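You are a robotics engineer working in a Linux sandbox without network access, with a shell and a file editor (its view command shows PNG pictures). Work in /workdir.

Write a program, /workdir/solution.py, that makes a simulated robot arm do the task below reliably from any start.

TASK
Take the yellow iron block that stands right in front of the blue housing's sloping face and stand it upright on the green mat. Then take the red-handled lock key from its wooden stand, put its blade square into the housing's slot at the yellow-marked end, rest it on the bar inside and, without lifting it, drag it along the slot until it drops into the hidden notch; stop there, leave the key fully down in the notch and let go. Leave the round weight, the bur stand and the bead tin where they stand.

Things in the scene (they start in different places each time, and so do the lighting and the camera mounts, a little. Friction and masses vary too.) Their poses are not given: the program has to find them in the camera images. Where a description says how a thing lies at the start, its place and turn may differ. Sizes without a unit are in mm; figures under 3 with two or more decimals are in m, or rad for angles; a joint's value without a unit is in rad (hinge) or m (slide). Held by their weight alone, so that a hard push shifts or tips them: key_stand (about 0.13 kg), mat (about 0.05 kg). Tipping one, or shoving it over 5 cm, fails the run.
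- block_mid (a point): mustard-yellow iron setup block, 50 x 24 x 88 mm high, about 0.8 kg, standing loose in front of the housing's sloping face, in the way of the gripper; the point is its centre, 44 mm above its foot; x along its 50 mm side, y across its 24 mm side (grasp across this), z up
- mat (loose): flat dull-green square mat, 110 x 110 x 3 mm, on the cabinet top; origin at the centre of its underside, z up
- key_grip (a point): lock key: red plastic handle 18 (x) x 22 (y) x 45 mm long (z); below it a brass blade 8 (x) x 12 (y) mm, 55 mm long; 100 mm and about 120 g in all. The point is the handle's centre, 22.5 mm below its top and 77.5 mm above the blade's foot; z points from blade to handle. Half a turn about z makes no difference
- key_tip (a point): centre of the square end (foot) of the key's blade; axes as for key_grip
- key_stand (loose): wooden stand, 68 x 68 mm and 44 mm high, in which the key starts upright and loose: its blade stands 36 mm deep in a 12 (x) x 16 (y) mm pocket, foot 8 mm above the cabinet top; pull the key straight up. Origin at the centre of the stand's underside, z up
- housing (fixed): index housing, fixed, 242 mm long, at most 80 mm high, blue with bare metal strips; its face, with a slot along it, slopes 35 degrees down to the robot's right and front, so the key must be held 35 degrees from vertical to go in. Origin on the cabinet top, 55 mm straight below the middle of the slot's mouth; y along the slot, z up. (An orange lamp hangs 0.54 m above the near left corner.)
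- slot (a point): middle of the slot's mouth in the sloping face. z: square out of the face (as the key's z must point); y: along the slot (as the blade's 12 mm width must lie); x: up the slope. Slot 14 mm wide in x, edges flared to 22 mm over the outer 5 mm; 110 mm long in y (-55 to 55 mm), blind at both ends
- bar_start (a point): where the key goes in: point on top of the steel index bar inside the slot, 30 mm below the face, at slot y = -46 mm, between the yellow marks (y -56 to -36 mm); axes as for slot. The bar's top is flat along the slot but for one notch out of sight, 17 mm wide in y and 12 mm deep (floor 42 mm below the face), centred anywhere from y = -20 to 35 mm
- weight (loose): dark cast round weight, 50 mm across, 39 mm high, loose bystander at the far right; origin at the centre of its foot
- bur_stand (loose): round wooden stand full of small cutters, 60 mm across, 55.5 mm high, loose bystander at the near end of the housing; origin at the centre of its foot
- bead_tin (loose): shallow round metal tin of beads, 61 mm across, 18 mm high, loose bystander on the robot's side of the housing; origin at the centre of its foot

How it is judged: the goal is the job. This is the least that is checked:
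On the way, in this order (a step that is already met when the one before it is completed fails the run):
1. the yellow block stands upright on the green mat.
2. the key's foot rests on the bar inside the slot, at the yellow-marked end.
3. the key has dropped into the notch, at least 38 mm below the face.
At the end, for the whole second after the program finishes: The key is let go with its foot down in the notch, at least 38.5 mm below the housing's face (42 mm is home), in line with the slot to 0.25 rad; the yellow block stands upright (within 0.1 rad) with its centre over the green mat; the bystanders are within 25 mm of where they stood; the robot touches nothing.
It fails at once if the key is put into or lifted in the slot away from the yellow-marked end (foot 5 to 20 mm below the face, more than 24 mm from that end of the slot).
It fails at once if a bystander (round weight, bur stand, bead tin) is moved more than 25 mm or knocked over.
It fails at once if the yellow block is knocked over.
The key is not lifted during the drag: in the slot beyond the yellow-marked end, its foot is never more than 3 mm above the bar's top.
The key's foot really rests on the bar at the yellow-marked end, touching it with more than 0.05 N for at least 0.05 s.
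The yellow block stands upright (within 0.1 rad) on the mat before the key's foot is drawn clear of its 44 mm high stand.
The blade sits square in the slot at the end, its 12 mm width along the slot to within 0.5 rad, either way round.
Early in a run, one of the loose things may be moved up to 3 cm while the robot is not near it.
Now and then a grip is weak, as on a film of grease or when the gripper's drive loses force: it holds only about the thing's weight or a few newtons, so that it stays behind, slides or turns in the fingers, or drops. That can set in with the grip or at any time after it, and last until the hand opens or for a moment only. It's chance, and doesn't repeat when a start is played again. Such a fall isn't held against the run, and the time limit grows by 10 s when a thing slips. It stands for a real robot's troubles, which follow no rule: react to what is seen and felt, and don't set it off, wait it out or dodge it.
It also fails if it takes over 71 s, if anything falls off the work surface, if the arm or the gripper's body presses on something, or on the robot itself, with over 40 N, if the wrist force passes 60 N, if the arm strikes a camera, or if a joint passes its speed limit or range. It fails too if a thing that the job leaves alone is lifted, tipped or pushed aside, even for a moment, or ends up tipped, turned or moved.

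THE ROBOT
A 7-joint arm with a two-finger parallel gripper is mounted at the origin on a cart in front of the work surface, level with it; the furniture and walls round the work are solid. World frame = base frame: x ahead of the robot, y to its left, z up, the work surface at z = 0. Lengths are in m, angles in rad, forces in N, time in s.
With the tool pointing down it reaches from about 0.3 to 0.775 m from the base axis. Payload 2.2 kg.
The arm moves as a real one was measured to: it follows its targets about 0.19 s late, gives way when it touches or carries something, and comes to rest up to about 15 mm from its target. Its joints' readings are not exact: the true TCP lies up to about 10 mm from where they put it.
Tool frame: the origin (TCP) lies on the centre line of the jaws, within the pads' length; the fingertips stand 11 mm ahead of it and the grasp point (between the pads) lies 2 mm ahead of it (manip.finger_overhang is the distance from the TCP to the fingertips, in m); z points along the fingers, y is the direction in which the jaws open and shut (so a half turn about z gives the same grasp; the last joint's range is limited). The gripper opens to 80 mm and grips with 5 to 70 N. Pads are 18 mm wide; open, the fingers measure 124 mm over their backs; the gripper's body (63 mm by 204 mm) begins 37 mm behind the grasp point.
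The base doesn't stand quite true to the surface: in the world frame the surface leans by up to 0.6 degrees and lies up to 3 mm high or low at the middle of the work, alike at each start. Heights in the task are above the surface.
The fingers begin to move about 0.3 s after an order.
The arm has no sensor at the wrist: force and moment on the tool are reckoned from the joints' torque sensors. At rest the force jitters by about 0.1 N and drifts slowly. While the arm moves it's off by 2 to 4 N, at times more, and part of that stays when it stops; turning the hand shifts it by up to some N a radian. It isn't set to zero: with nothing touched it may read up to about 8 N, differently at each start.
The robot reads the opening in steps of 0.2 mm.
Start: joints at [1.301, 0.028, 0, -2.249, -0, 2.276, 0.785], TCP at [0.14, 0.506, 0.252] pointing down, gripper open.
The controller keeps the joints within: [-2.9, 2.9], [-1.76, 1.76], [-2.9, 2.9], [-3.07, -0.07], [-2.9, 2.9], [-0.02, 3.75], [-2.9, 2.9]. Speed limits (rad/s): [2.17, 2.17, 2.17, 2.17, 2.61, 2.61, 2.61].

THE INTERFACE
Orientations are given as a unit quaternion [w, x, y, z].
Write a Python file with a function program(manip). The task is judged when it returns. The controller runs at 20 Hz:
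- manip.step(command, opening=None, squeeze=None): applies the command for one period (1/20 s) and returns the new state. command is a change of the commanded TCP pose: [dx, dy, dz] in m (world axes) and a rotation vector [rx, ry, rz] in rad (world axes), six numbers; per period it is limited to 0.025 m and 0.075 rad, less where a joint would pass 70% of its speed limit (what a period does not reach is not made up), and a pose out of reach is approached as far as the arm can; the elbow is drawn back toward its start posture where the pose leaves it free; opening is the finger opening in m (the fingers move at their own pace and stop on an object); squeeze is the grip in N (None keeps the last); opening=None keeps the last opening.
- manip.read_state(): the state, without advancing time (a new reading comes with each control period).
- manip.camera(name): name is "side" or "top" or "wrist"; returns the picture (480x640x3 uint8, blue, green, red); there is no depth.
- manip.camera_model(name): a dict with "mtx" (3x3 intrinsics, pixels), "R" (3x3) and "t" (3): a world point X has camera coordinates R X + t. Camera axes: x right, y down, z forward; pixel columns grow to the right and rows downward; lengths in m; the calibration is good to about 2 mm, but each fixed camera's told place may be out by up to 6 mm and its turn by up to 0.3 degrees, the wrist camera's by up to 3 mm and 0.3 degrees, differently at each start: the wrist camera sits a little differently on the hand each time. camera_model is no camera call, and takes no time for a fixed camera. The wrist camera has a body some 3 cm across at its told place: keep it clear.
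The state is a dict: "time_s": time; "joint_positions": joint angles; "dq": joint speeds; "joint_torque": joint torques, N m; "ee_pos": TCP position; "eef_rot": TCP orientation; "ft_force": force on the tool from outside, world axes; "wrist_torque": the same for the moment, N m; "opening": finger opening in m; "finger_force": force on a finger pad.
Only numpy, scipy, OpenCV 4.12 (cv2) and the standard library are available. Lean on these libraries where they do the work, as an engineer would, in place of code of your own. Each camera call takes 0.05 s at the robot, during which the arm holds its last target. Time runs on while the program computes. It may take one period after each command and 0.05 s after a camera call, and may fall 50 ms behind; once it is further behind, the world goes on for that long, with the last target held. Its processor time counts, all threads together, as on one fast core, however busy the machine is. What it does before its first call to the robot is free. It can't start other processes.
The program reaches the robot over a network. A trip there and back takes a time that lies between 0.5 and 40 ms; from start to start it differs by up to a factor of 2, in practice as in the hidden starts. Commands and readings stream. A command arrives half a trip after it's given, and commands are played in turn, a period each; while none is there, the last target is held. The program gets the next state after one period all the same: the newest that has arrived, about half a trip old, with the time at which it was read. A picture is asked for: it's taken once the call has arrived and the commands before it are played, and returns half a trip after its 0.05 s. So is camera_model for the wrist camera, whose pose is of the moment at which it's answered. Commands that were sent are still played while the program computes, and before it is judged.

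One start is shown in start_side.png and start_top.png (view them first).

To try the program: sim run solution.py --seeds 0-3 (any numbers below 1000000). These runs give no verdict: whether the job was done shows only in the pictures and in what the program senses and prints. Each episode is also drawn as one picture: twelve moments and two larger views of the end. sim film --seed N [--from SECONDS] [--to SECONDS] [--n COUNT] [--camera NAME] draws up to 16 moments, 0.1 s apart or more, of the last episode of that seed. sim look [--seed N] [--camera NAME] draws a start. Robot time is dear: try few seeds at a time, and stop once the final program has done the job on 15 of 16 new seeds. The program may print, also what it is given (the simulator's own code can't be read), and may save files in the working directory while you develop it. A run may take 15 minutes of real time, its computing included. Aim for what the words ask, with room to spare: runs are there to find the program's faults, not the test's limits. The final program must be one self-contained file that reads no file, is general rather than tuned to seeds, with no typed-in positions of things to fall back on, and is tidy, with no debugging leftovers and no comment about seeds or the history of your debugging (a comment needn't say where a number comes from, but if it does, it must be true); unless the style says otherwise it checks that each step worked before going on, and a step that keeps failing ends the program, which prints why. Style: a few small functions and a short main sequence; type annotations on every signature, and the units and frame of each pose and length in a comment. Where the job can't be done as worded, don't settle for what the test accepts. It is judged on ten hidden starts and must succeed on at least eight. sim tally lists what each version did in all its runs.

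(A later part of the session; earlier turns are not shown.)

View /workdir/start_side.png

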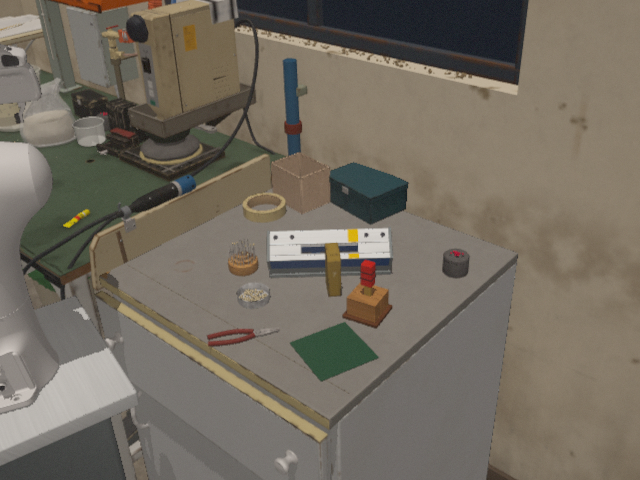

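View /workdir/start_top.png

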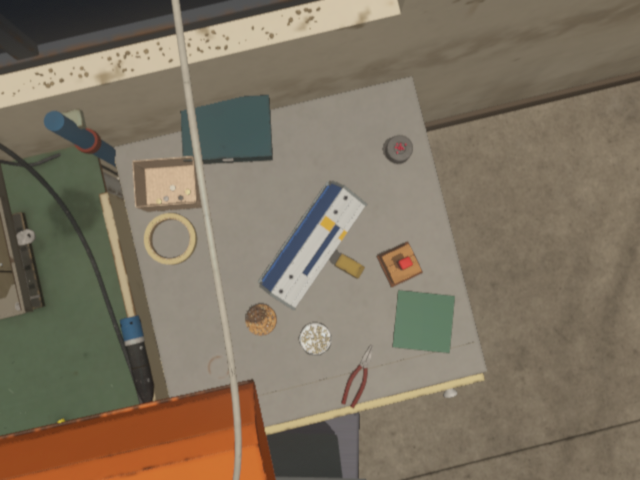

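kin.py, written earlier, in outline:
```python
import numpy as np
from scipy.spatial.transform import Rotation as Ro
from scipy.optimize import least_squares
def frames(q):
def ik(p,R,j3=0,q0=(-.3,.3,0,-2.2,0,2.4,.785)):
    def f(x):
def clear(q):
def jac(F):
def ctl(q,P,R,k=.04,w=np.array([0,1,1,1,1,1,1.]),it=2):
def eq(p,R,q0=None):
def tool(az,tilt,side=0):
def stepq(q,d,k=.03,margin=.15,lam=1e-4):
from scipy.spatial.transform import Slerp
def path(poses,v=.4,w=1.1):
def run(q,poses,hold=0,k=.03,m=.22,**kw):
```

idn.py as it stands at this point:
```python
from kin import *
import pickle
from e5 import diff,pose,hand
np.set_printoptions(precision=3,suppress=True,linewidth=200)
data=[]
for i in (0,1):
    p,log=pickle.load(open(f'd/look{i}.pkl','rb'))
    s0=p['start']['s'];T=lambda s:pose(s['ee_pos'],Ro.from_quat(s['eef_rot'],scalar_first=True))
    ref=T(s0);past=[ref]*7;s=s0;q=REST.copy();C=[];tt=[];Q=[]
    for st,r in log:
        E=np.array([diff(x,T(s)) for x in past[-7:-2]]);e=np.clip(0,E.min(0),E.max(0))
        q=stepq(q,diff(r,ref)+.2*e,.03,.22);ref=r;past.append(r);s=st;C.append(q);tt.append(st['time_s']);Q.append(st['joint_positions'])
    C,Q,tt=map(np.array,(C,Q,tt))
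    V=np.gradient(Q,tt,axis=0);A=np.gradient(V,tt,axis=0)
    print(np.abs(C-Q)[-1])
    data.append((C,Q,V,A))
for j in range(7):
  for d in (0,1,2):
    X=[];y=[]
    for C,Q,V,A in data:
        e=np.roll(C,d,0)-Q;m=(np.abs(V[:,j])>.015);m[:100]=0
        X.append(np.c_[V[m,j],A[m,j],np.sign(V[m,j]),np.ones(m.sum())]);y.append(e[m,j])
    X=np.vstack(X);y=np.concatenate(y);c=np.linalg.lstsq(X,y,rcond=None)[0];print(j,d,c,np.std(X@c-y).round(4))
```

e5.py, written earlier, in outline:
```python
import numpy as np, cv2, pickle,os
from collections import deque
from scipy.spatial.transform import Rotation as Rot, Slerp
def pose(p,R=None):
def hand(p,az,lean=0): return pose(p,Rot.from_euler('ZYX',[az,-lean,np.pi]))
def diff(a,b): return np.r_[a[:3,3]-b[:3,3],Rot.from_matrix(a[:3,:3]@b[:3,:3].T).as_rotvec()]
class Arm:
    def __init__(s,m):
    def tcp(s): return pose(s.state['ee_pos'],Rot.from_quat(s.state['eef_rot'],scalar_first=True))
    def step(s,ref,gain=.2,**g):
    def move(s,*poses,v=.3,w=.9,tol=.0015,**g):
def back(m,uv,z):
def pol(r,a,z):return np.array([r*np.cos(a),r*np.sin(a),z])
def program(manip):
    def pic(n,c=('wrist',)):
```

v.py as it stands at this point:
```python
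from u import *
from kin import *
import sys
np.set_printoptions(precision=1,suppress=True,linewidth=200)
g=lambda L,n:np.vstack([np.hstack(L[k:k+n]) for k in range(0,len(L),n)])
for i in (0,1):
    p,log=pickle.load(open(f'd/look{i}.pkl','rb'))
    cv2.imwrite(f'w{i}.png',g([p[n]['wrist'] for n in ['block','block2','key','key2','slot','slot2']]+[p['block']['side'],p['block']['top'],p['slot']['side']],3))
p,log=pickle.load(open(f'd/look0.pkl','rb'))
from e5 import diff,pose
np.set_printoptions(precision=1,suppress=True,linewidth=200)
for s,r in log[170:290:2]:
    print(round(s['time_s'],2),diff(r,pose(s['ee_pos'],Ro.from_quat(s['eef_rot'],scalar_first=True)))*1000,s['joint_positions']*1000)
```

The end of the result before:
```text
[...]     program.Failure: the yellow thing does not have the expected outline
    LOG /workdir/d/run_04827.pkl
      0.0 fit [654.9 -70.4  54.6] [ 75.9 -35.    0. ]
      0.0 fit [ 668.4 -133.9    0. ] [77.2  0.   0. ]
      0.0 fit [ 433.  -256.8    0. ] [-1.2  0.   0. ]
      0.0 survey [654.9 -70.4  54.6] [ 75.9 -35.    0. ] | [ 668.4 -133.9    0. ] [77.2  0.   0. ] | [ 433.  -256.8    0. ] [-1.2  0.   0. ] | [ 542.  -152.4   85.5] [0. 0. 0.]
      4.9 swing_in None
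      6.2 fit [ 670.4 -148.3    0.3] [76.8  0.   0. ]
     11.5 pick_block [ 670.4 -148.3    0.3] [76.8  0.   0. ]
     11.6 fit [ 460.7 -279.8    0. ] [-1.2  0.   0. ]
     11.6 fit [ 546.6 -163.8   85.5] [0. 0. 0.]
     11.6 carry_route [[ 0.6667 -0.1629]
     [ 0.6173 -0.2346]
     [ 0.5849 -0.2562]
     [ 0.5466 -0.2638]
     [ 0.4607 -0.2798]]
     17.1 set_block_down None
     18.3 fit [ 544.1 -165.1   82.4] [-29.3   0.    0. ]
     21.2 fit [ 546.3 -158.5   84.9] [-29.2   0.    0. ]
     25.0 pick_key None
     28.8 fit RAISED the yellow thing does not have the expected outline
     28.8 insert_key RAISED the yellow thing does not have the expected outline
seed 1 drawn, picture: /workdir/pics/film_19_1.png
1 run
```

```bash
cd /workdir; cat > lg.py <<'E'
import pickle,sys,cv2,numpy as np,solution as S
from scipy.spatial.transform import Rotation as Ro
np.set_printoptions(precision=1,suppress=True,linewidth=200)
def load(n):
    f=open(f'd/run_{n}.pkl','rb');o=[]
    try:
        while 1:o.append(pickle.load(f))
    except Exception:return o
def tcp(s):
    T=S.pose(s['ee_pos']);T[:3,:3]=Ro.from_quat(s['eef_rot'],scalar_first=True).as_matrix();return T
class M:
    def __init__(s,r):s.r=r
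    def camera(s,n):return s.r[3]
    def camera_model(s,n):return s.r[4]
def pics(n):return [r for r in load(n) if r[0]=='pic']
if __name__=='__main__':
    L=load(sys.argv[1])
    if sys.argv[2]=='p':
        a,b=map(float,sys.argv[3:5]) if len(sys.argv)>3 else (0.5,99)
        P=[cv2.putText(r[3].copy(),'%.1f'%r[1]['time_s'],(5,25),0,.9,(0,255,255),2) for r in L if r[0]=='pic' and a<=r[1]['time_s']<=b]
        while len(P)%4:P.append(P[0]*0)
        cv2.imwrite('t.png',cv2.resize(np.vstack([np.hstack(P[k:k+4]) for k in range(0,len(P),4)]),None,fx=.7,fy=.7,interpolation=cv2.INTER_AREA))
    else:
        a,b,k=map(float,sys.argv[2:5])
        for r in [r for r in L if r[0]=='step' and a<=r[1]['time_s']<=b][::int(k)]:
            s=r[1];print('%.2f'%s['time_s'],s['ee_pos']*1000,'err',S.difference(r[4],tcp(s))*1000,'F',s['ft_force'],'op %.1f %.1f'%(s['opening']*1000,s['finger_force']))
E
python3 lg.py 04827 p; python3 lg.py 04827 5 29 3
```

View /workdir/t.png

```text
5.01 [ 577.5 -141.4  172.8] err [ 7.8 -6.4 -3.8  0.4  1.3 -0. ] F [-0.7 -2.4 -0.8] op 80.4 0.0
5.16 [ 576.  -144.   166.1] err [ 25.2  -1.2  -0.6 -31.    2.4  43.8] F [-3.5 -3.5 -0.7] op 80.4 0.0
5.31 [ 586.  -148.9  159.9] err [ 38.9   7.8   0.1 -56.8  11.6  83.8] F [-1.5 -2.7 -1.6] op 70.6 0.0
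5.46 [ 609.1 -145.3  155.6] err [ 39.5   8.1  -1.  -60.6  16.4  95. ] F [-0.3 -2.7 -1.4] op 60.7 0.0
5.61 [ 635.  -136.6  150.9] err [ 29.5   2.1  -0.  -31.8  13.   44.1] F [ 1.5 -2.3 -1.6] op 60.0 0.0
5.76 [ 653.7 -130.1  145.1] err [14.7 -3.8  4.9  5.4 -4.3 -5.2] F [ 1.9 -2.1 -0.8] op 60.0 0.0
5.91 [ 664.9 -124.1  143.3] err [  3.5  -9.8   6.7  12.1  -3.2 -31. ] F [ 1.4  0.8 -0.9] op 60.0 0.0
6.06 [ 668.8 -130.   147.8] err [-0.4 -3.8  2.2 14.4  0.4 -6.5] F [ 2.2 -0.9 -1.1] op 60.0 0.0
6.28 [ 668.7 -142.3  151.2] err [-0.3  8.  -2.2 15.8  2.2 11.3] F [-0.4 -2.5 -1.2] op 60.0 0.0
6.42 [ 667.1 -140.5  146.5] err [ 1.9  2.6 -6.2 11.4 -6.6  5.3] F [ 0.5 -0.2 -1.6] op 60.0 0.0
6.58 [ 671.7 -142.   142.2] err [ -1.9  -2.3 -17.3  12.7   8.8   7.4] F [ 1.4 -0.7 -0.8] op 60.0 0.0
6.72 [ 670.7 -155.1  128.9] err [ -0.4   7.2 -12.6  22.3   4.7   8.2] F [ 1.9 -2.9 -1. ] op 60.0 0.0
6.88 [ 670.6 -161.   115.2] err [-0.2 12.7  0.1  3.8  8.3 13. ] F [ 0.9 -4.  -1. ] op 60.0 0.0
7.03 [ 670.4 -146.3  110.4] err [ -0.   -2.1   4.9 -13.7  -0.7  -3.5] F [ 0.5 -2.6 -1.3] op 60.0 0.0
7.17 [ 673.5 -134.3  114.3] err [ -3.1 -14.1   1.   -7.5   1.3 -12.2] F [-0.6 -0.2 -1.9] op 60.0 0.0
7.33 [ 677.5 -147.4  127.8] err [ -7.1  -0.9 -12.5  12.5  15.9   2.4] F [ 0.9 -3.3  2.3] op 60.0 0.0
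7.47 [ 670.7 -150.2  120.2] err [-0.3  1.9 -4.9  5.9 -3.7 -7.6] F [-0.1 -2.4 -1.2] op 60.0 0.0
7.62 [ 670.3 -147.6  112.5] err [ 0.1 -0.7  2.  -6.2 -3.6 -0.3] F [ 1.8 -2.8 -2.2] op 60.0 0.0
7.78 [ 670.2 -146.4  109.7] err [ 0.1 -1.9 -1.8 -8.4 -3.7  3.5] F [ 1.3 -2.   0.8] op 60.0 0.0
7.92 [ 669.1 -149.5  104.3] err [ 1.3  1.2 -9.   2.4 -5.8  8.3] F [-0.4 -3.1 -0.2] op 60.0 0.0
8.07 [ 667.8 -151.4   90.6] err [ 2.6  3.  -7.9  6.4 -5.3  7.1] F [0.9 0.3 0. ] op 60.0 0.0
8.22 [ 666.9 -150.3   76.1] err [ 3.5  1.9 -0.1  1.6 -5.  -0.8] F [ 0.5 -0.9 -1.7] op 60.0 0.0
8.38 [ 668.9 -145.2   69.6] err [ 1.5 -3.1  5.7 -8.1  0.2 -6.6] F [ 0.3 -2.8 -0.4] op 60.0 0.0
8.53 [ 675.4 -140.1   77.1] err [-5.1 -8.2 -1.8 -8.4 14.  -1.8] F [ 0.8  1.  -2.5] op 60.0 0.0
8.68 [ 678.6 -154.8   90. ] err [ -8.2   6.4 -14.7  12.3  20.9   6.5] F [ 1.1 -3.9  2.1] op 60.0 0.0
8.82 [ 665.9 -160.9   74.4] err [  4.5  12.5   0.9  11.8 -15.9   1.2] F [-2.5 -4.9 -2.1] op 60.0 0.0
8.97 [ 668.7 -144.7   66.4] err [  1.7  -3.6   8.9 -18.1  -2.9  -9.9] F [-0.  -0.3 -2. ] op 60.0 0.0
9.12 [ 677.3 -133.2   77.9] err [ -6.9 -15.1  -2.6  -9.3  17.  -16.6] F [0.4 0.7 0.2] op 60.0 0.0
9.28 [ 674.3 -154.    87.1] err [ -3.9   5.7 -11.8  18.7   4.1  13.9] F [ 0.1 -1.8  0.2] op 60.0 0.0
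9.43 [ 665.3 -162.    73.7] err [  5.   13.6   1.6   5.4 -12.   -0.4] F [-0.5 -5.7 -2.2] op 60.0 0.0
9.57 [ 669.5 -142.1   68. ] err [  0.9  -6.2   7.3 -19.9   0.9 -15.7] F [ 1.2  0.4 -1.2] op 58.3 0.0
9.72 [ 676.7 -133.1   77.1] err [ -6.3 -15.2  -1.8  -3.8  13.3  -9.5] F [1.3 0.1 0.4] op 45.1 0.0
9.88 [ 672.  -151.8   80.7] err [-1.6  3.5 -5.5 15.  -2.3 11.7] F [-0.8 -2.6 -0.3] op 30.2 0.0
10.03 [ 668.8 -154.9   77.5] err [ 1.6  6.6 -2.2  3.  -2.3 -4.2] F [-0.8 -6.   6.3] op 24.2 69.5
10.24 [ 672.  -141.3   77.6] err [ -1.7  -7.   -1.7   0.9   2.8 -10.8] F [-0.6 -3.5  4.7] op 24.2 69.5
10.39 [ 671.9 -143.2   78. ] err [-1.6 -5.2  3.7  2.5  1.9  7.2] F [ 0.8 -1.4 -4.8] op 24.2 69.5
10.54 [ 668.8 -148.3   78.7] err [ 1.6 -0.1 14.  -1.5 -6.2  6. ] F [ -0.7  -2.3 -11.5] op 24.2 69.5
10.69 [ 667.7 -148.4   83.8] err [  2.7   0.1  16.5 -12.5  -9.5   3.9] F [ -0.   -2.4 -10.1] op 24.2 69.5
10.84 [ 669.  -146.9   90.5] err [  1.4  -1.4  11.8 -19.9  -5.9   4.6] F [ 1.4 -0.6 -8.9] op 24.2 69.5
10.99 [ 670.1 -148.2   94.7] err [  0.3  -0.1   7.6 -13.6  -1.3   4.3] F [ 1.7 -1.5 -8.7] op 24.2 69.5
11.14 [ 670.  -147.2   97.1] err [ 0.4 -1.1  5.2 -8.4  0.   0.1] F [  0.4  -3.2 -10.1] op 24.2 69.5
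11.29 [ 670.3 -144.5   98. ] err [ 0.1 -3.8  4.3 -6.5  0.2 -5.2] F [  0.6  -3.1 -10.2] op 24.2 69.5
11.44 [ 671.4 -149.1  100.9] err [-1.1  0.8  1.4 -2.7  4.8  1.4] F [ 0.3 -2.6 -9.1] op 24.2 69.5
11.72 [ 669.5 -154.9  101.3] err [ 0.1  3.5  1.  -0.1  1.1  7.6] F [ 1.  -4.3 -8. ] op 24.2 69.5
11.87 [ 666.2 -146.2   97.3] err [ -0.  -17.4   5.   -3.2  -8.4 -21. ] F [ -0.   -0.7 -10.8] op 24.2 69.5
12.02 [ 663.7 -160.5   98.2] err [ -8.3 -18.8   4.1  -2.4  -6.8 -37.5] F [ 2.2 -1.9 -8.9] op 24.2 69.5
12.17 [ 656.1 -187.2   98.1] err [-11.6  -7.9   4.2  -5.1  -3.3 -18.7] F [ -0.1  -2.4 -11.2] op 24.2 69.5
12.32 [ 649.5 -205.2  102.1] err [-15.8  -5.7   0.2 -10.2  14.2 -22.7] F [  0.1  -3.7 -10.5] op 24.2 69.5
12.47 [ 639.2 -219.9  105. ] err [-16.3  -6.7  -2.7  -1.3  13.5 -25.7] F [ 0.9 -1.  -7. ] op 24.2 69.5
12.62 [ 623.6 -237.6  101. ] err [-14.1  -2.2   1.3   1.3  -1.  -17.9] F [-1.1 -2.5 -8.8] op 24.2 69.5
12.77 [ 613.1 -249.1  101.2] err [-19.5  -1.3   1.1  -2.    9.8 -24.5] F [-1.1 -2.7 -9.9] op 24.2 69.5
12.92 [ 600.9 -256.8  104.5] err [-24.5  -1.1  -2.2   4.4  13.1 -21.5] F [-0.6 -3.4 -8.7] op 24.2 69.5
13.07 [ 584.8 -262.6  106.5] err [-27.1   0.9  -4.2   7.4  11.3 -14.2] F [-1.  -2.8 -8.1] op 24.2 69.5
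13.22 [ 565.7 -267.6  106.1] err [-26.7   2.3  -3.9  11.2   8.9  -5.4] F [-1.  -2.9 -8.8] op 24.2 69.5
13.37 [ 545.5 -271.3  105.2] err [-25.3   2.5  -2.9  12.2   4.7   6.5] F [-0.6 -3.2 -9.1] op 24.2 69.5
13.52 [ 525.5 -273.2  104.7] err [-24.1   0.9  -2.4  10.3   0.9  -6.6] F [ -1.   -2.6 -10.3] op 24.2 69.5
13.67 [ 505.9 -275.2  104.1] err [-23.3  -0.6  -1.8   7.3  -0.5 -14.5] F [ 0.1 -1.8 -8.5] op 24.2 69.5
13.82 [ 486.3 -278.1  103.1] err [-19.4  -0.5  -0.9   3.   -1.7  -2.4] F [-0.4 -3.2 -9.6] op 24.2 69.5
13.97 [ 469.5 -280.5  102.5] err [-8.8  0.7 -0.2  1.3 -3.9 -9.8] F [-2.6 -1.4 -8.3] op 24.2 69.5
14.18 [ 459.2 -281.1  101.6] err [ 1.5  1.3  0.7  2.9 -7.8  6.4] F [-0.2 -3.5 -9.2] op 24.2 69.5
14.33 [ 457.  -278.    99.1] err [  3.7  -1.8   0.7  -0.3 -13.4   6.8] F [-1.5 -4.  -6.1] op 24.2 69.5
14.48 [ 454.6 -275.2   90.3] err [  6.1  -4.6   5.8  -1.7 -20.3 -15.3] F [-2.4 -3.3 -9.6] op 24.2 69.5
14.63 [ 454.  -275.    84.1] err [  6.7  -4.8   8.2  -5.6 -18.1  -3.3] F [-1.8 -1.9 -8.5] op 24.2 69.5
14.78 [ 454.3 -276.1   80.9] err [  6.4  -3.8   7.6  -3.7 -15.2   2.6] F [-1.  -3.3 -7.7] op 24.2 69.5
14.93 [ 456.6 -277.6   80.8] err [ 4.1 -2.2  4.   1.6 -9.2  4.2] F [-4.1 -2.  -2.7] op 24.2 69.5
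15.08 [ 458.9 -278.5   80.8] err [ 1.8 -1.4  0.3  7.9 -5.6 -2.6] F [-2.7 -3.9 -0.6] op 24.2 69.5
15.23 [ 461.  -279.1   80.8] err [-0.3 -0.7 -3.5 12.3 -1.5 -8.2] F [-3.3 -1.8  1. ] op 24.2 69.5
15.38 [ 462.  -279.8   80.6] err [-1.3 -0.  -7.1 11.5  0.4 -4.2] F [-2.8 -1.6  6.5] op 24.0 69.4
15.53 [ 462.3 -282.4   80.6] err [-1.6  2.5 -7.1 10.1  2.2  8.8] F [-2.2 -1.9  5.8] op 24.2 69.5
15.68 [ 462.4 -281.4   80.4] err [-1.7  1.6 -6.9  3.6  2.  10.7] F [-1.8 -3.6 -0.6] op 25.7 0.7
15.83 [ 461.1 -277.7   78. ] err [-0.4 -2.1 -4.4 -3.6 -1.1 -0.1] F [-2.8 -3.  -1.6] op 39.1 0.0
15.98 [ 460.8 -279.7   77.7] err [-0.1 -0.1 -4.2  2.4 -1.  -8.3] F [-2.3 -2.5 -1.2] op 54.0 0.0
16.13 [ 460.1 -287.7   77.5] err [ 0.6  7.9 -4.   9.4 -0.4 19.2] F [-1.2 -5.2 -1.4] op 59.8 0.0
16.28 [ 460.8 -280.7   76.1] err [-0.1  0.9 -2.6 -0.  -0.5  5.7] F [-0.9 -2.5 -0.9] op 60.0 0.0
16.43 [ 462.4 -273.4   74.8] err [ -1.7  -6.4   5.7  -5.6  -1.5 -18.8] F [-0.8 -2.5 -1.3] op 60.0 0.0
16.58 [ 463.8 -275.    83.6] err [-3.1 -4.8 14.3 -6.2 -1.8 -7.4] F [-0.7 -3.1 -1.1] op 60.0 0.0
16.73 [ 464.6 -279.5  102.2] err [-3.9 -0.3 16.6 -6.   0.6  4.8] F [-1.1 -3.3 -1.4] op 60.0 0.0
16.88 [ 465.6 -283.   124.9] err [-4.9  3.1 13.5 -4.5  2.9  9. ] F [-1.6 -4.5 -0.8] op 60.0 0.0
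17.03 [ 465.6 -283.5  145.1] err [-4.9  3.7  3.7 -1.   3.   8. ] F [ 0.2 -2.5  0.4] op 60.0 0.0
17.30 [ 462.2 -281.   156.3] err [ 2.1  6.  -6.3 16.1 -9.1  5.3] F [-1.3 -4.9 -0.5] op 60.0 0.0
17.45 [ 463.3 -270.   148.8] err [ 15.3  14.3   1.2  14.4 -22.6  22.9] F [-2.7 -2.5 -1.4] op 60.0 0.0
17.60 [ 480.1 -249.4  147.4] err [ 20.   22.8   2.6  15.3 -15.5  41.3] F [-2.5 -4.2 -1.1] op 60.0 0.0
17.75 [ 507.6 -215.9  153.3] err [14.  18.2 -3.3 19.3 -8.2 33.9] F [-0.5 -2.3 -1.1] op 60.0 0.0
17.90 [ 524.5 -188.5  152.6] err [ 15.   15.   -2.6  20.6 -25.   37.4] F [-1.8 -4.7 -0.7] op 60.0 0.0
18.05 [ 537.2 -169.4  149.6] err [  9.5   5.6   0.4   6.6 -22.8  12.2] F [-0.7 -3.8 -2.5] op 60.0 0.0
18.20 [ 544.2 -160.7  146.6] err [  2.4  -3.1   3.4 -10.7 -15.5  -4.6] F [-0.6 -4.5 -1.7] op 60.0 0.0
18.42 [ 546.7 -164.6  148.3] err [ -0.    0.7   1.6  -5.4 -10.6 -11.6] F [-2.4 -2.9 -0.9] op 60.0 0.0
18.57 [ 545.7 -166.9  147.4] err [  0.8   3.    1.5 -13.5 -16.7 -41.6] F [-1.6 -5.2 -2.7] op 60.0 0.0
18.72 [ 546.8 -165.5  146.6] err [  -0.5    1.5    0.4  -18.6   -9.2 -100.1] F [-1.7 -6.  -3.2] op 60.0 0.0
18.87 [ 547.4 -163.9  143.8] err [  -1.3   -0.2    1.2  -15.3   -5.1 -124.5] F [-3.3 -3.8 -1.7] op 60.0 0.0
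19.02 [ 547.1 -161.9  142. ] err [  -1.2   -2.3    1.   -19.    -7.1 -123.9] F [-4.4 -4.  -2. ] op 60.0 0.0
19.17 [ 546.8 -163.1  140.2] err [  -1.1   -1.2    0.8  -12.4   -4.6 -131.1] F [-4.6 -4.3 -0.1] op 60.0 0.0
19.32 [ 546.  -164.9  138.3] err [  -0.6    0.5    0.7   -0.7   -6.6 -140.7] F [-5.3 -2.4 -1. ] op 60.0 0.0
19.47 [ 545.7 -165.3  138.2] err [  -0.5    0.7   -1.2    6.1  -11.8 -141.8] F [-5.5 -3.6 -1.8] op 60.0 0.0
19.62 [ 545.4 -166.5  137.3] err [  -0.5    1.9   -2.3   22.4  -14.4 -153.2] F [-6.4 -2.9 -0.9] op 60.0 0.0
19.77 [ 544.9 -166.5  136.1] err [  -0.1    1.8   -3.1   26.8  -19.7 -156.9] F [-6.1 -2.4 -2.6] op 60.0 0.0
19.92 [ 544.7 -166.4  135.2] err [  -0.2    1.5   -4.2   25.1  -22.1 -157.9] F [-7.5 -1.9 -0.5] op 60.0 0.0
20.07 [ 544.7 -166.   133.9] err [  -0.4    1.1   -4.9   19.6  -18.7 -158.7] F [-8.5 -1.  -2.3] op 60.0 0.0
20.22 [ 544.7 -165.1  132.2] err [  -0.6    0.    -4.5   12.4  -10.3 -123.5] F [-9.6 -1.2 -2.7] op 60.0 0.0
20.37 [ 543.9 -164.5  130.6] err [  0.2  -0.6  -3.3   5.9  -6.8 -59.4] F [-7.   1.4 -0.7] op 60.0 0.0
20.52 [ 539. -165.  125.] err [  5.   -0.1   2.4   0.8 -27.7 -21.8] F [-9.   0.3 -0.4] op 60.0 0.0
20.67 [ 543.4 -162.1  127.4] err [  0.7  -3.   -0.1  -1.7 -13.9 -15.4] F [-7.6 -0.4 -0.9] op 60.0 0.0
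20.82 [ 546.9 -160.8  130.3] err [ -2.8  -4.3  -2.9  -2.2  -0.4 -11.6] F [-7.6 -0.3 -1.5] op 60.0 0.0
20.97 [ 542.4 -162.7  126.2] err [  1.7  -2.3   1.2   0.9 -17.8  -7.2] F [-8.1 -0.4 -0.9] op 60.0 0.0
21.12 [ 541.8 -163.   124.6] err [  2.2  -2.1   2.8  -1.8 -15.6  -5.5] F [-9.5 -0.4 -2.1] op 60.0 0.0
21.33 [ 545.8 -164.6  129.1] err [-1.7 -0.3 -2.4 -2.2  2.2 -1.8] F [-9.1  1.5 -1. ] op 60.0 0.0
21.48 [ 542.9 -166.2  125.8] err [ 1.5  2.1 -4.8  2.4 -9.6  0.5] F [-9.7  1.2 -0.6] op 60.0 0.0
21.63 [ 541.9 -165.8  119.5] err [ 3.1  3.4 -9.5  8.7 -8.5  1.5] F [-9.7  0.5 -1.3] op 60.0 0.0
21.78 [ 541.6 -163.6  109.5] err [  4.    3.  -11.1   5.7  -4.9   0.9] F [-7.1  1.8 -1.7] op 60.0 0.0
21.93 [ 541.7 -162.2   97.3] err [ 4.4  3.1 -8.5  0.9 -5.   1.1] F [-9.5 -0.4 -1.7] op 60.0 0.0
22.08 [ 540.8 -160.9   85.2] err [  5.5   2.4  -0.2  -4.6 -11.    1.9] F [-8.7 -0.1 -1.4] op 60.0 0.0
22.23 [ 541.7 -157.2   79.5] err [  4.6  -1.2   5.4  -9.  -13.3  -5.7] F [-7.   0.6 -1.6] op 60.0 0.0
22.38 [ 546.7 -156.8   82.9] err [-0.3 -1.7  2.  -8.4 -2.7 -0.7] F [-7.6  0.8 -1.1] op 60.0 0.0
22.53 [ 548.6 -159.5   85. ] err [-2.2  1.  -0.  -0.3  0.3  1.9] F [-8.9  1.  -0.9] op 60.0 0.0
22.68 [ 545.9 -156.3   82.3] err [ 0.5 -2.2  2.6  0.7 -8.1 -2.2] F [-8.1  1.1 -1.7] op 60.0 0.0
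22.83 [ 545.  -154.5   81.2] err [ 1.3 -4.   3.7 -0.6 -9.4 -3.6] F [-7.2  0.1 -1.5] op 60.0 0.0
22.98 [ 547.  -158.2   84.7] err [-0.6 -0.3  0.2  3.7 -0.3 -2.3] F [-9.3 -0.6 -1.8] op 60.0 0.0
23.13 [ 547.7 -161.2   87.1] err [-1.4  2.7 -2.2  7.6  3.1 -0.4] F [-8.4 -0.  -1. ] op 60.0 0.0
23.28 [ 545.7 -158.2   84.2] err [ 0.6 -0.3  0.7  2.6 -3.7 -1.5] F [-8.4  1.1 -0.1] op 60.0 0.0
23.43 [ 545.8 -156.8   83.4] err [ 0.5 -1.7  1.6 -1.1 -2.5  0.2] F [-7.2  1.6 -2.3] op 49.9 0.0
23.58 [ 548.  -160.4   86.6] err [-1.7  1.9 -1.7  4.5  5.1  1.2] F [-7.9  0.9 -1. ] op 35.3 0.0
23.73 [ 547.3 -159.8   86.4] err [-0.9  1.3 -1.4  6.1  2.4 -1.9] F [-9.6 -0.3  3.3] op 21.6 70.0
23.95 [ 547.2 -158.6   86.5] err [-0.9  0.1 -1.5  4.6  1.3 -3.2] F [-7.5  0.4 -1. ] op 21.8 16.6
24.10 [ 546.8 -158.4   86. ] err [-0.4 -0.1  2.3  1.5 -0.1 -1.4] F [-9.7 -1.6 -1.5] op 21.8 7.8
24.25 [ 545.8 -158.1   88.6] err [ 0.5 -0.4  8.  -0.3 -7.2  4.4] F [-10.3   0.8  -2.7] op 21.6 70.1
24.40 [ 547.9 -160.8  100.3] err [-1.6  2.3  6.3 -2.7 -2.3 10.4] F [-9.1  1.3 -4.1] op 21.6 70.0
24.55 [ 549.4 -162.7  110.9] err [-3.1  4.3  5.7 -7.1  1.  11.5] F [-7.7 -0.2 -3.8] op 21.6 70.0
24.70 [ 549.8 -162.1  120.6] err [-3.4  3.6  6.  -9.6  1.8  9.4] F [-8.8  1.5 -2.9] op 21.6 70.0
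24.85 [ 549.5 -160.7  130.2] err [-3.2  2.2  3.  -9.1  1.9  6.5] F [-8.  -1.2 -1.7] op 21.6 70.0
25.07 [ 549.  -158.8  139.4] err [-2.6  0.3 -2.4 -4.9  5.   4.8] F [-8.6  0.7 -3.2] op 21.6 70.0
25.22 [ 548.8 -157.7  143.3] err [-2.4 -0.8 12.4 -5.3  4.5  2.3] F [-9.   2.1 -3. ] op 21.6 70.0
25.37 [ 547.8 -157.   158.8] err [ -0.3  -1.4  26.  -12.9 -11.3  22.1] F [-9.1 -0.2 -6.3] op 21.6 70.0
25.52 [ 551.7 -158.4  185.7] err [  2.7   0.2  -1.5  13.8 -35.2 100. ] F [-9.   0.2 -2. ] op 21.6 70.0
25.67 [ 557.7 -154.6  191.6] err [  3.6  -3.3  -8.1  33.4 -36.4 106.2] F [-6.   1.5 -1.4] op 21.6 70.0
25.82 [ 557.3 -162.   182.3] err [ 10.9   4.3   0.5  49.4 -59.6 126.2] F [-9.3 -0.  -3.8] op 21.6 70.0
25.97 [ 562.8 -170.   179.6] err [ 12.3  12.6   2.5  47.5 -55.1 132.4] F [-7.9 -4.1 -4.3] op 21.6 70.0
26.12 [ 574.1 -161.6  183.5] err [  7.9   4.4  -2.   29.3 -47.9 141.6] F [-9.4 -2.6 -4.9] op 21.6 70.0
26.27 [ 583.3 -154.1  185.5] err [  5.6  -2.8  -4.7   9.  -57.1 151.8] F [-6.2 -4.  -3.8] op 21.6 70.0
26.42 [ 591.9 -153.8  186.2] err [  3.9  -2.9  -6.   -1.4 -55.9 156. ] F [-6.3 -3.4 -3.2] op 21.6 70.0
26.57 [ 594.9 -157.5  180.5] err [  7.8   1.   -1.1   3.3 -83.8 156.6] F [-5.2 -3.4 -5.3] op 21.6 70.0
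26.72 [ 598.1 -159.6  177.1] err [  11.5    3.5    1.7    9.1 -100.1  151.6] F [-5.5 -5.6 -5.7] op 21.6 70.0
26.87 [ 605.1 -150.5  177.4] err [  11.5   -5.4    0.7   11.6 -101.1  129.1] F [-3.  -4.8 -5.7] op 21.6 70.0
27.02 [ 614.6 -141.6  177.7] err [   8.9  -14.    -0.2   16.1 -100.3  114. ] F [-3.  -4.  -4.2] op 21.6 70.0
27.17 [ 622.5 -140.7  177.5] err [  7.9 -14.8  -0.7  22.2 -98.5 106.5] F [-3.9 -4.5 -5.4] op 21.6 70.0
27.32 [ 628.6 -143.8  177.2] err [  8.7 -11.3  -1.1  26.1 -94.4 101.8] F [-1.4 -5.4 -4.3] op 21.6 70.0
27.47 [ 634.4 -147.   176.8] err [  9.7  -7.2  -2.4  27.  -87.2  93.1] F [-0.6 -6.1 -6.1] op 21.6 70.0
27.62 [ 642.  -148.7  168.6] err [  6.5  11.9 -19.7  11.7 -53.6  10.6] F [-0.3 -5.7 -4.6] op 21.6 70.0
27.77 [ 647.  -138.9  143.7] err [  3.2   9.   -5.    4.  -39.4 -17.6] F [-0.2 -4.8 -6.5] op 21.6 70.0
27.92 [ 650.8 -126.3  128.1] err [ -0.6  -3.6  10.5  -4.5 -31.8 -25.2] F [ 0.1 -1.3 -8.7] op 21.6 70.0
28.07 [ 653.1 -137.3  132.9] err [ -2.8   7.4   5.7   2.8 -15.5  -3. ] F [ 0.8 -4.5 -6.2] op 21.6 70.0
28.22 [ 652.2 -148.1  139.9] err [-1.9 18.2 -1.3  5.8 -6.3  8.6] F [ 0.9 -4.8 -6.9] op 21.6 70.0
28.37 [ 651.6 -144.6  144.6] err [-1.3 14.7 -6.   2.  -0.8  3.2] F [ 0.6 -6.  -5.7] op 21.6 70.0
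28.52 [ 652.5 -128.4  144.7] err [ -2.2  -1.5  -6.   -3.   -1.4 -12.4] F [ 0.6 -2.4 -6.6] op 21.6 70.0
28.67 [ 653.9 -122.5  142.1] err [ -3.7  -7.4  -3.5  -1.   -1.1 -14.2] F [ 0.2 -3.  -6.6] op 21.6 70.0
```

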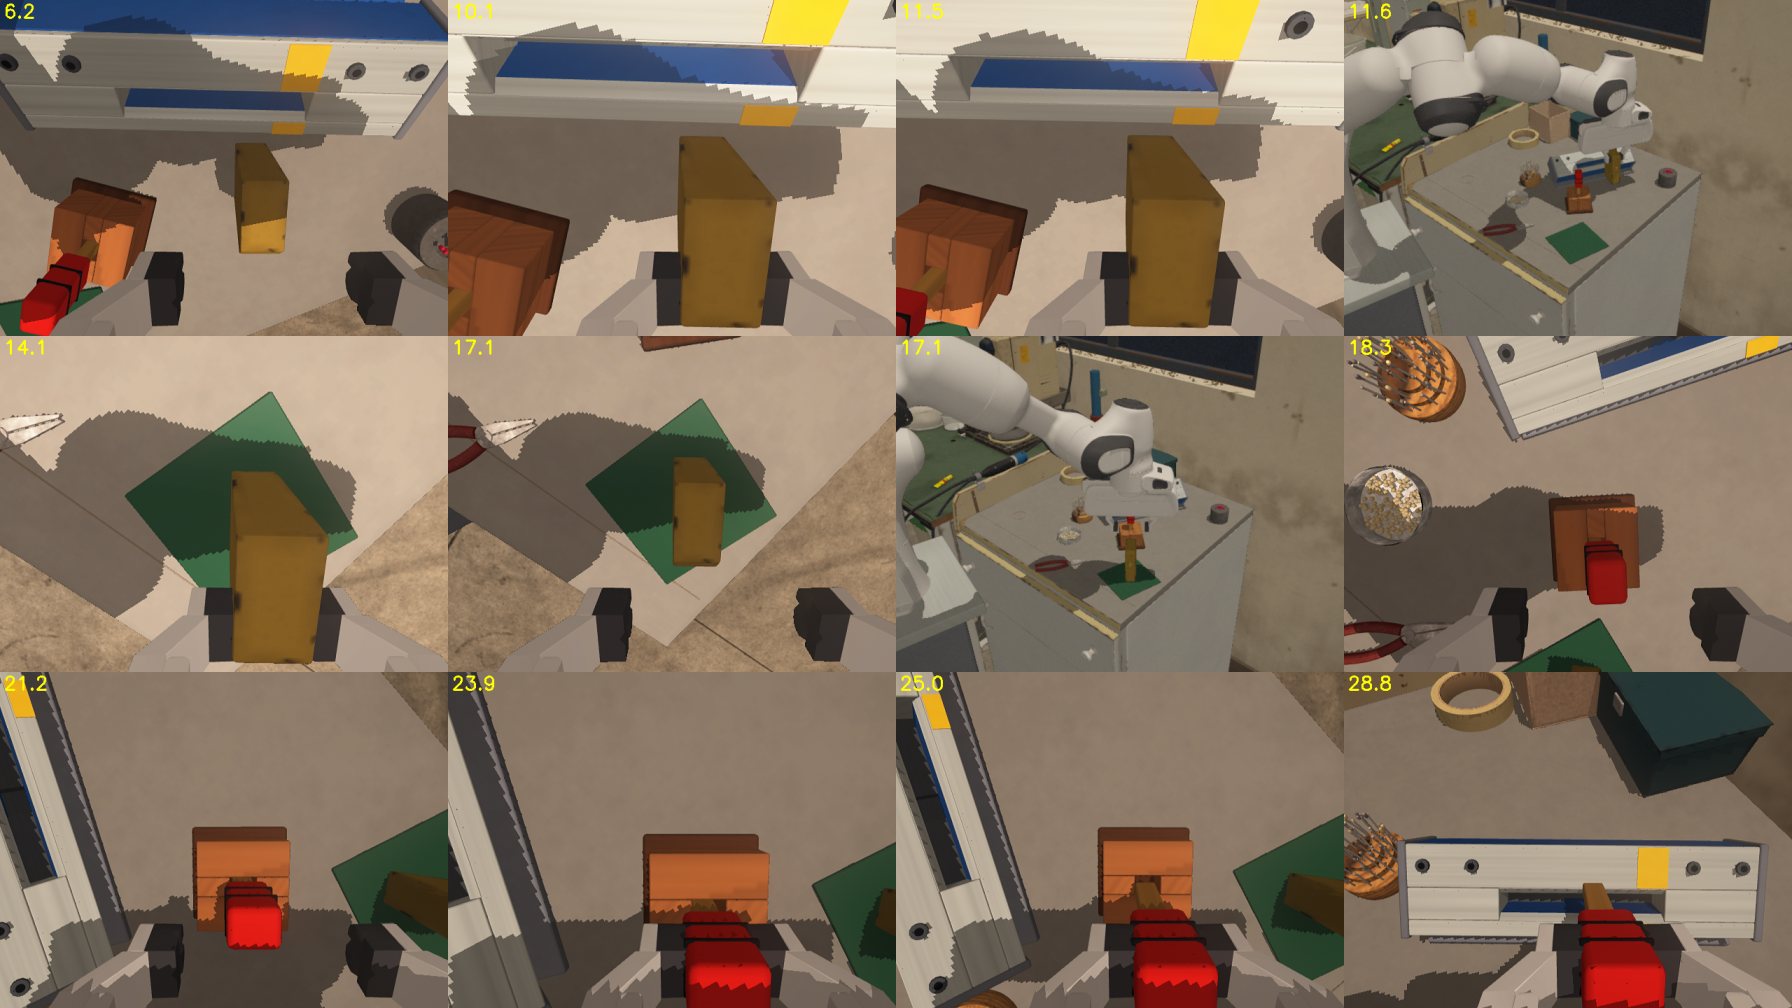

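```bash
cd /workdir; which gcc cc g++; python3 -c "import numba" ; cat > idn.py <<'E'
from kin import *
import lg,pickle
np.set_printoptions(precision=3,suppress=True,linewidth=200)
L=[r for r in lg.load('04827') if r[0]=='step']
q=REST.copy();C=[]
for r in L:q=stepq(q,r[2],.03,.22);C.append(q)
C=np.array(C);Q=np.array([r[1]['joint_positions'] for r in L]);t=np.array([r[1]['time_s'] for r in L]);V=np.array([r[1]['dq'] for r in L]);TQ=np.array([r[1]['joint_torque'] for r in L])
pickle.dump((t,C,Q,V,TQ),open('d/id.pkl','wb'))
try:
    import matplotlib;matplotlib.use('Agg');import matplotlib.pyplot as P
    f,a=P.subplots(7,1,figsize=(18,16))
    for j in range(7):m=(t>5)&(t<24);a[j].plot(t[m],(C-Q)[m,j]);a[j].plot(t[m],V[m,j]*.19);a[j].set_ylim(-.1,.1);a[j].grid()
    P.tight_layout();P.savefig('t.png')
except ImportError as e:print(e)
for i in range(150,185):print(t[i].round(2),((C-Q)[i]*1000).round(),(V[i]*1000).round())
E
python3 idn.py
```

```text
No module named 'matplotlib'
7.68 [-27. -34.  42.  -4. -62. -11.  31.] [  2. -50.  15.   1. -38.  16.  53.]
7.72 [-27. -38.  38.   1. -67.  -2.  31.] [ -1. -33.  10.   2. -28.  -0.  41.]
7.78 [-23. -48.  21.   9. -80.   4.  35.] [  1. -33.  -2.  -2. -41.   1.  39.]
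7.82 [ -9. -57.  11.  18. -88.   6.  36.] [ -9. -45.   4.   1. -92.   5.  69.]
7.88 [  0. -62.   9.  23. -88.  11.  34.] [ -14.  -63.  -27.    1. -174.    1.  108.]
7.92 [  3. -65.   7.  25. -85.  15.  31.] [   0. -100.  -64.   -3. -201.   33.   86.]
7.98 [  5. -66.   6.  27. -81.  17.  27.] [   0. -149.  -54.   -2. -192.   87.   64.]
8.02 [  7. -65.   6.  29. -78.  16.  20.] [   3. -172.  -46.   -1. -179.  105.   54.]
8.07 [  8. -62.   7.  30. -74.  14.  13.] [   5. -187.  -49.    0. -165.  113.   34.]
8.12 [  8. -57.   8.  31. -69.  11.  10.] [  10. -188.  -52.   10. -151.  107.   -0.]
8.18 [  9. -50.  10.  31. -64.   8.  14.] [  17. -180.  -42.   21. -137.   93.   -1.]
8.22 [ 12. -39.  25.  29. -53.   8.  17.] [  19. -167.  -30.   26. -117.   74.    2.]
8.28 [ 17. -25.  32.  27. -38. -19.  18.] [  16. -146.   -6.   33.  -77.   74.   -1.]
8.32 [ 15. -20.  33.  26. -26. -40.  22.] [ 46. -95.   2.  33.   5. 112.   2.]
8.38 [  2.  10.  42.  27. -27. -48.  25.] [ 81. -32.  26.  30.  -3.   3.   1.]
8.43 [-21.  23.  41.  29. -27. -50.  23.] [86. -5. 45. 31.  5.  4. 67.]
8.48 [-28.  22.  40.  26. -28. -51.  11.] [44. 17. 93. 93. -1.  1. 95.]
8.52 [-32.  18.  34.  20. -37. -52. -16.] [-10.  86.  67. 143.   1. -33.  66.]
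8.57 [-35.  -4.  17. -12. -49. -49. -36.] [-38. 126.  29. 152.  -1. -72.  -2.]
8.62 [-29. -39.   3. -18. -49. -43. -38.] [ -71.  133.    6.   96.   -1. -110.  -96.]
8.68 [-24. -44.   2. -19. -50. -35. -26.] [-101.   52.   -1.  -24.   -0. -223. -211.]
8.72 [-21. -45.   8. -18. -48.   3.  31.] [ -70.  -32. -108.  -95.    2. -147. -144.]
8.78 [ -8. -42.  32. -14. -49.  23.  37.] [ -44. -100. -147. -123.   -6.    6.    2.]
8.82 [ 14. -39.  45.  -7. -50.  22.  36.] [ -37. -168.  -61.  -68.   -5.   48.   73.]
8.88 [ 16. -30.  45.  -4. -50.  15.  35.] [   7. -176.   25.  -47.  -10.  238.    9.]
8.93 [ 11.   5.  49.  -1. -56.  -0.  37.] [  63. -153.  112.  -41.  -24.  180.    8.]
8.98 [  8.  32.  41.   9. -48. -49.  31.] [122. -89. 119. -13. -48.  75.  69.]
9.02 [-15.  36.  33.  18. -39. -50.  27.] [ 120.   19.  134.   13. -117.  -17.  121.]
9.07 [-33.  28.  20.  19. -29. -56.  24.] [ 89. 101. 106.  44. -66. -35. 120.]
9.12 [-43.  13.   5.  10. -26. -61.  22.] [ 20. 171.  32.  90.   4. -89. 125.]
9.18 [-47.  -1.   9.  -8. -31. -55. -15.] [ -63.  164.   -1.  114.   -5. -220.   99.]
9.22 [-36. -46.  -1. -13. -30. -38. -40.] [-146.  112.  -33.   60.   -1. -258.  -10.]
9.28 [-30. -49.  13. -16. -45.  16. -39.] [-190.    9.  -25.   -8.   -1. -179. -110.]
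9.32 [-16. -42.  29. -16. -45.  29. -35.] [-150.  -66. -109.  -94.   -3.   -5. -215.]
9.38 [ 13. -36.  32. -11. -44.  30.  18.] [-118. -168.  -28.  -85.   -3.  117. -204.]
which: no gcc in (/usr/local/sbin:/usr/local/bin:/usr/sbin:/usr/bin:/sbin:/bin)
which: no cc in (/usr/local/sbin:/usr/local/bin:/usr/sbin:/usr/bin:/sbin:/bin)
which: no g++ in (/usr/local/sbin:/usr/local/bin:/usr/sbin:/usr/bin:/sbin:/bin)
Traceback (most recent call last):
  File "<string>", line 1, in <module>
    import numba
ModuleNotFoundError: No module named 'numba'
```

```bash
cd /workdir; cat > dyn.py <<'E'
from kin import *
MS=[4.97,.647,3.229,3.588,1.226,1.667,1.5];CM=np.array([(0.0039,0.0021,-0.0476),(-0.0031,-0.0287,0.0035),(0.0275,0.0393,-0.0665),(-0.0532,0.1044,0.0275),(-0.012,0.041,-0.0384),(0.06,-0.014,-0.0105),(0.005,-0.002,0.1)]);IN=[.02,.015,.025,.025,.02,.004,.005]
def mj(q):
    F=frames(q);Z=np.array([f[:3,2] for f in F[:7]]);O=np.array([f[:3,3] for f in F[:7]]);M=np.zeros((7,7))
    for i in range(7):
        c=F[i][:3,:3]@CM[i]+O[i];Jv=np.cross(Z,c-O);Jv[i+1:]=0;Jw=Z.copy();Jw[i+1:]=0
        M+=MS[i]*Jv@Jv.T+IN[i]*Jw@Jw.T
    J=jac(F);Jf=J.copy();Jf[:3]=np.cross(Z,O[6]+.107*Z[6]-O).T
    return M,J,Jf
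# Kq7 Dq7 f7 arm2 Kx2 Dx2 delay filt
X0=np.r_[40,30,50,25,35,25,10, 4,6,5,5,3,2,1, 1.5,1.5,1.5,1.2,1,.6,.4, .3,.1, 750,15, 37,2, .04,.03]
def mats(X,M,Jf):
    A=Jf[:3].T@Jf[:3];B=Jf[3:].T@Jf[3:];I=np.eye(7);b=lambda i:X[:,i,None,None]
    return M+I*np.c_[np.repeat(X[:,21:22],4,1),np.repeat(X[:,22:23],3,1)][:,None],I*X[:,None,:7]+b(23)*A+b(24)*B,I*X[:,None,7:14]+b(25)*A+b(26)*B
def sub(q,v,fr,c,Mm,K,D,Ai,X,h,ext=0):
    v=np.einsum('bij,bj->bi',Ai,np.einsum('bij,bj->bi',Mm,v)+h*(np.einsum('bij,bj->bi',K,c-q)+fr+ext))
    for it in range(2):
        for j in range(7):
            n=np.clip(fr[:,j]-v[:,j]/(h*Ai[:,j,j]),-X[:,14+j],X[:,14+j]);v=v+h*Ai[:,:,j]*(n-fr[:,j])[:,None];fr[:,j]=n
    return q+h*v,v
E
cat > idn.py <<'E'
from dyn import *
import lg,pickle
from e5 import diff,pose
np.set_printoptions(precision=3,suppress=True,linewidth=200)
t,C,Q,V,TQ=pickle.load(open('d/id.pkl','rb'))
segs=[(t[m],C[m],Q[m],V[m]) for m in ((t>4.4)&(t<9.9),(t>16.1)&(t<23.6),(t>24.6))]
p,log=pickle.load(open(f'd/look0.pkl','rb'));T=lg.tcp
s=p['start']['s'];ref=T(s);past=[ref]*7;q=REST.copy();R=[]
for st,r in log:
    E=np.array([diff(x,T(s)) for x in past[-7:-2]]);e=np.clip(0,E.min(0),E.max(0))
    q=stepq(q,diff(r,ref)+.2*e,.03,.22);ref=r;past.append(r);s=st;R.append((st['time_s'],q,st['joint_positions'],st['dq']))
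segs.append(tuple(np.array(x)[90:] for x in zip(*R)))
pre=[[mj(q) for q in s[2]] for s in segs]
def sim(X):
    out=[];h=.0125
    for (t,C,Q,V),P in zip(segs,pre):
        B=len(X);q=np.tile(Q[2],(B,1));v=np.tile(V[2],(B,1));fr=np.zeros((B,7));cf=np.tile(C[1],(B,1))
        tt=np.c_[t-.05,t-1e-4].ravel()+np.arange(2*len(t))*1e-7;tt=np.maximum.accumulate(tt);CC=np.stack([np.vstack([C[:1],C[:-1]]),C],1).reshape(-1,7)
        for i in range(3,len(t)):
            M,J,Jf=P[i];Mm,K,D=mats(X,M,Jf);n=int(round((t[i]-t[i-1])/h));hh=(t[i]-t[i-1])/n;Ai=np.linalg.inv(Mm+hh*D)
            for k in range(n):
                c=np.array([np.interp(t[i-1]+hh*(k+.5)-X[:,27],tt,CC[:,j]) for j in range(7)]).T
                cf=cf+(c-cf)*(1-np.exp(-hh/X[:,28:29]));q,v=sub(q,v,fr,cf,Mm,K,D,Ai,X,hh)
            out.append((q-Q[i])@J.T*[1000,1000,1000,150,150,150])
    return np.concatenate(out,1)
f=lambda x:np.r_[sim(X0[None]*np.exp(x))[0],x*6]
def Jc(x):
    r=sim(X0*np.exp(x+np.vstack([np.zeros(len(x)),np.eye(len(x))*.03])));return np.vstack([((r[1:]-r[0])/.03).T,np.eye(len(x))*6])
print(np.std(f(X0*0)))
r=least_squares(f,X0*0,Jc,loss='soft_l1',max_nfev=25);X=X0*np.exp(r.x);print(np.std(r.fun),X[:7],X[7:14],X[14:21],X[21:],sep='\n');np.save('d/X.npy',X)
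E
time python3 idn.py
```

```text
3.614540167664076
1.9895592259767882
[30.571 41.797 29.329 22.869 36.01  24.034  4.867]
[3.621 8.612 2.91  5.524 3.287 2.468 0.654]
[0.683 1.035 0.764 0.529 1.15  0.594 0.141]
[  0.136   0.018 406.107   8.323  40.336   1.209   0.077   0.008]

real	0m26.470s
user	0m32.416s
sys	0m0.096s
```

```bash
cd /workdir; cat > plant.py <<'E'
from dyn import *
class Plant:
    def __init__(s,q,delay=0,fr=1):
        s.X=np.load('d/X.npy')[None].copy();s.X[:,14:21]*=fr;s.d=s.X[0,27]+.008+delay;s.q=q[None].copy();s.v=s.q*0;s.fr=s.q*0;s.C=[q]*6;s.t=0;s.ext=lambda T,V:np.zeros(6);s.w=np.zeros(6)
    def read_state(s):
        T=frames(s.q[0])[-1];return dict(time_s=s.t,joint_positions=s.q[0].copy(),dq=s.v[0].copy(),ee_pos=T[:3,3],eef_rot=Ro.from_matrix(T[:3,:3]).as_quat(scalar_first=True),ft_force=s.w[:3],opening=.02)
    def step(s,c,**k):
        s.C=s.C[1:]+[s.C[-1] if c is None else stepq(s.C[-1],np.array(c),.03,.22)];M,J,Jf=mj(s.q[0]);Mm,K,D=mats(s.X,M,Jf);h=.0125;Ai=np.linalg.inv(Mm+h*D);C=np.array(s.C)
        for k in range(4):
            u=4+(h*(k+.5)-s.d)/.05;i=int(u);c=C[i]+(C[i+1]-C[i])*(u-i)
            s.q,s.v=sub(s.q,s.v,s.fr,c[None],Mm,K,D,Ai,s.X,h,J.T@s.w)
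        s.t+=.05;return s.read_state()
E
cat > tune.py <<'E'
from plant import *
from e5 import diff,pose,hand
from multiprocessing import Pool
import itertools
np.set_printoptions(precision=1,suppress=True,linewidth=200)
X=np.load('d/X.npy')[None]
def trial(a):
  ff,ew,nd,kp,ki,ramp=a;res=[]
  for lat in (0,.03):
    T0=hand([.58,-.15,.18],1,.3);q=eq(T0[:3,3],T0[:3,:3],np.array([1.8,-.7,-2.1,-2.,-.6,2.3,.7]));pl=Plant(q,lat)
    ref=T0;past=[ref]*7;op=np.zeros(6);out=[];sg=np.zeros(7)
    for tgt,vv in [(hand([.66,-.13,.15],1.3),.25),(hand([.663,-.134,.075],1.3),.1),(hand([.663,-.134,.1],1.3),.1),(hand([.42,-.27,.15],.5,.2),.25),(hand([.42,-.27,.09],.5,.2),.08),(hand([.58,-.06,.15],1,.82),.25),(hand([.604,-.073,.14],1,.82),.08),(hand([.62,-.045,.10],1,.82),.04)]:
        P,R=path([(ref[:3,3],ref[:3,:3]),(tgt[:3,3],tgt[:3,:3])],vv,.9);es=[];lat_e=0
        for p,r in list(zip(P,R))+[(P[-1],R[-1])]*22:
            new=pose(p,Ro.from_matrix(r));q=pl.q[0];T=frames(q)[-1]
            E=np.array([diff(x,T) for x in past[-6:-2]]);e=np.clip(0,E.min(0),E.max(0))
            M,J,Jf=mj(q);K=mats(X,M,Jf)[1][0];Ji=np.linalg.pinv(J)
            u=Ji@(diff(new,ref)*4+ew*e)+nd*(np.eye(7)-Ji@J)@(W*(REST-q))
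            sg+=ramp*(np.clip(u/.003,-1,1)-sg)
            o=J@np.linalg.solve(K,ff*X[0,14:21]*sg)+kp*e
            pl.step(diff(new,ref)+ki*e+o-op);op=o;ref=new;past.append(new)
            d=diff(ref,frames(pl.q[0])[-1]);es.append(np.linalg.norm(d[:3]))
            if vv<.15:lat_e=max(lat_e,np.linalg.norm(e[:3]))
        out.append([np.max(es[-18:-14]),np.max(es[-14:-8]),np.max(es[-8:]),lat_e*8/5])
    res+=[np.mean(out,0)*1000]
  return a,*res
if __name__=='__main__':
  G=[(0,0,0,kp,ki,1) for kp in (0,.5,1) for ki in (.1,.2)]+list(itertools.product([.6,.9],[0,.3,1],[.1],[0,.5],[.06,.14],[1]))
  with Pool(4) as p:
    for r in p.map(trial,G):print(*r)
E
time OMP_NUM_THREADS=1 python3 tune.py
```

```text
(0, 0, 0, 0, 0.1, 1) [5.7 4.5 3.7 5.8] [6.  4.8 4.4 6.3]
(0, 0, 0, 0, 0.2, 1) [4.7 5.3 5.  5.4] [8.5 9.1 7.5 8.4]
(0, 0, 0, 0.5, 0.1, 1) [4.7 3.7 2.3 4.8] [5.1 4.3 3.1 5.5]
(0, 0, 0, 0.5, 0.2, 1) [3.7 4.2 3.2 5.2] [5.6 5.7 4.5 5.8]
(0, 0, 0, 1, 0.1, 1) [3.8 3.4 2.6 4.5] [5.3 5.1 4.1 6.4]
(0, 0, 0, 1, 0.2, 1) [4.2 5.  4.3 5.6] [53.1 57.3 64.4 73. ]
(0.6, 0, 0.1, 0, 0.06, 1) [4.7 3.1 2.7 3.7] [5.  3.5 2.9 3.7]
(0.6, 0, 0.1, 0, 0.14, 1) [5.1 4.4 3.7 4. ] [5.6 5.  4.3 4.7]
(0.6, 0, 0.1, 0.5, 0.06, 1) [3.9 3.1 2.1 3. ] [4.3 3.4 2.6 3. ]
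(0.6, 0, 0.1, 0.5, 0.14, 1) [4.2 3.7 2.  3.3] [4.8 4.2 2.7 3.6]
(0.6, 0.3, 0.1, 0, 0.06, 1) [4.1 2.5 2.2 3.3] [4.4 2.8 2.5 3.3]
(0.6, 0.3, 0.1, 0, 0.14, 1) [4.1 3.5 2.8 3.3] [4.6 3.8 3.1 3.8]
(0.6, 0.3, 0.1, 0.5, 0.06, 1) [3.6 2.6 1.7 2.7] [4.1 3.  2.2 3.1]
(0.6, 0.3, 0.1, 0.5, 0.14, 1) [3.7 3.1 1.7 3. ] [4.5 3.5 2.3 3.4]
(0.6, 1, 0.1, 0, 0.06, 1) [3.8 2.2 1.9 3.1] [4.3 2.6 2.2 3.3]
(0.6, 1, 0.1, 0, 0.14, 1) [3.7 2.9 2.5 3.1] [4.3 3.2 3.3 3.4]
(0.6, 1, 0.1, 0.5, 0.06, 1) [3.4 2.2 1.3 2.6] [3.9 2.6 1.7 2.8]
(0.6, 1, 0.1, 0.5, 0.14, 1) [3.3 2.8 1.6 2.8] [4.2 3.3 2.5 3. ]
(0.9, 0, 0.1, 0, 0.06, 1) [3.9 2.5 2.2 2.8] [4.1 2.7 2.3 2.7]
(0.9, 0, 0.1, 0, 0.14, 1) [4.5 4.  3.2 3. ] [5.3 4.5 4.1 3.9]
(0.9, 0, 0.1, 0.5, 0.06, 1) [3.4 2.5 1.6 2.3] [3.9 2.9 2.  2.4]
(0.9, 0, 0.1, 0.5, 0.14, 1) [3.8 3.4 1.8 2.6] [4.6 3.9 2.6 3.2]
(0.9, 0.3, 0.1, 0, 0.06, 1) [3.6 2.1 1.8 2.5] [3.9 2.4 2.  2.4]
(0.9, 0.3, 0.1, 0, 0.14, 1) [3.7 3.1 2.6 2.6] [4.3 3.4 2.7 2.9]
(0.9, 0.3, 0.1, 0.5, 0.06, 1) [3.3 2.2 1.2 2. ] [3.8 2.6 1.8 2.3]
(0.9, 0.3, 0.1, 0.5, 0.14, 1) [3.3 2.9 1.4 2.2] [4.3 3.5 2.1 2.8]
(0.9, 1, 0.1, 0, 0.06, 1) [3.6 1.8 1.4 2.3] [4.1 2.1 1.5 2.4]
(0.9, 1, 0.1, 0, 0.14, 1) [3.5 2.4 2.  2.2] [4.3 3.  2.6 2.5]
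(0.9, 1, 0.1, 0.5, 0.06, 1) [3.3 2.  1.  1.8] [3.9 2.4 1.2 2.2]
(0.9, 1, 0.1, 0.5, 0.14, 1) [3.2 2.7 1.4 1.9] [4.3 3.3 2.2 3. ]

real	0m28.206s
user	1m38.975s
sys	0m0.133s
```

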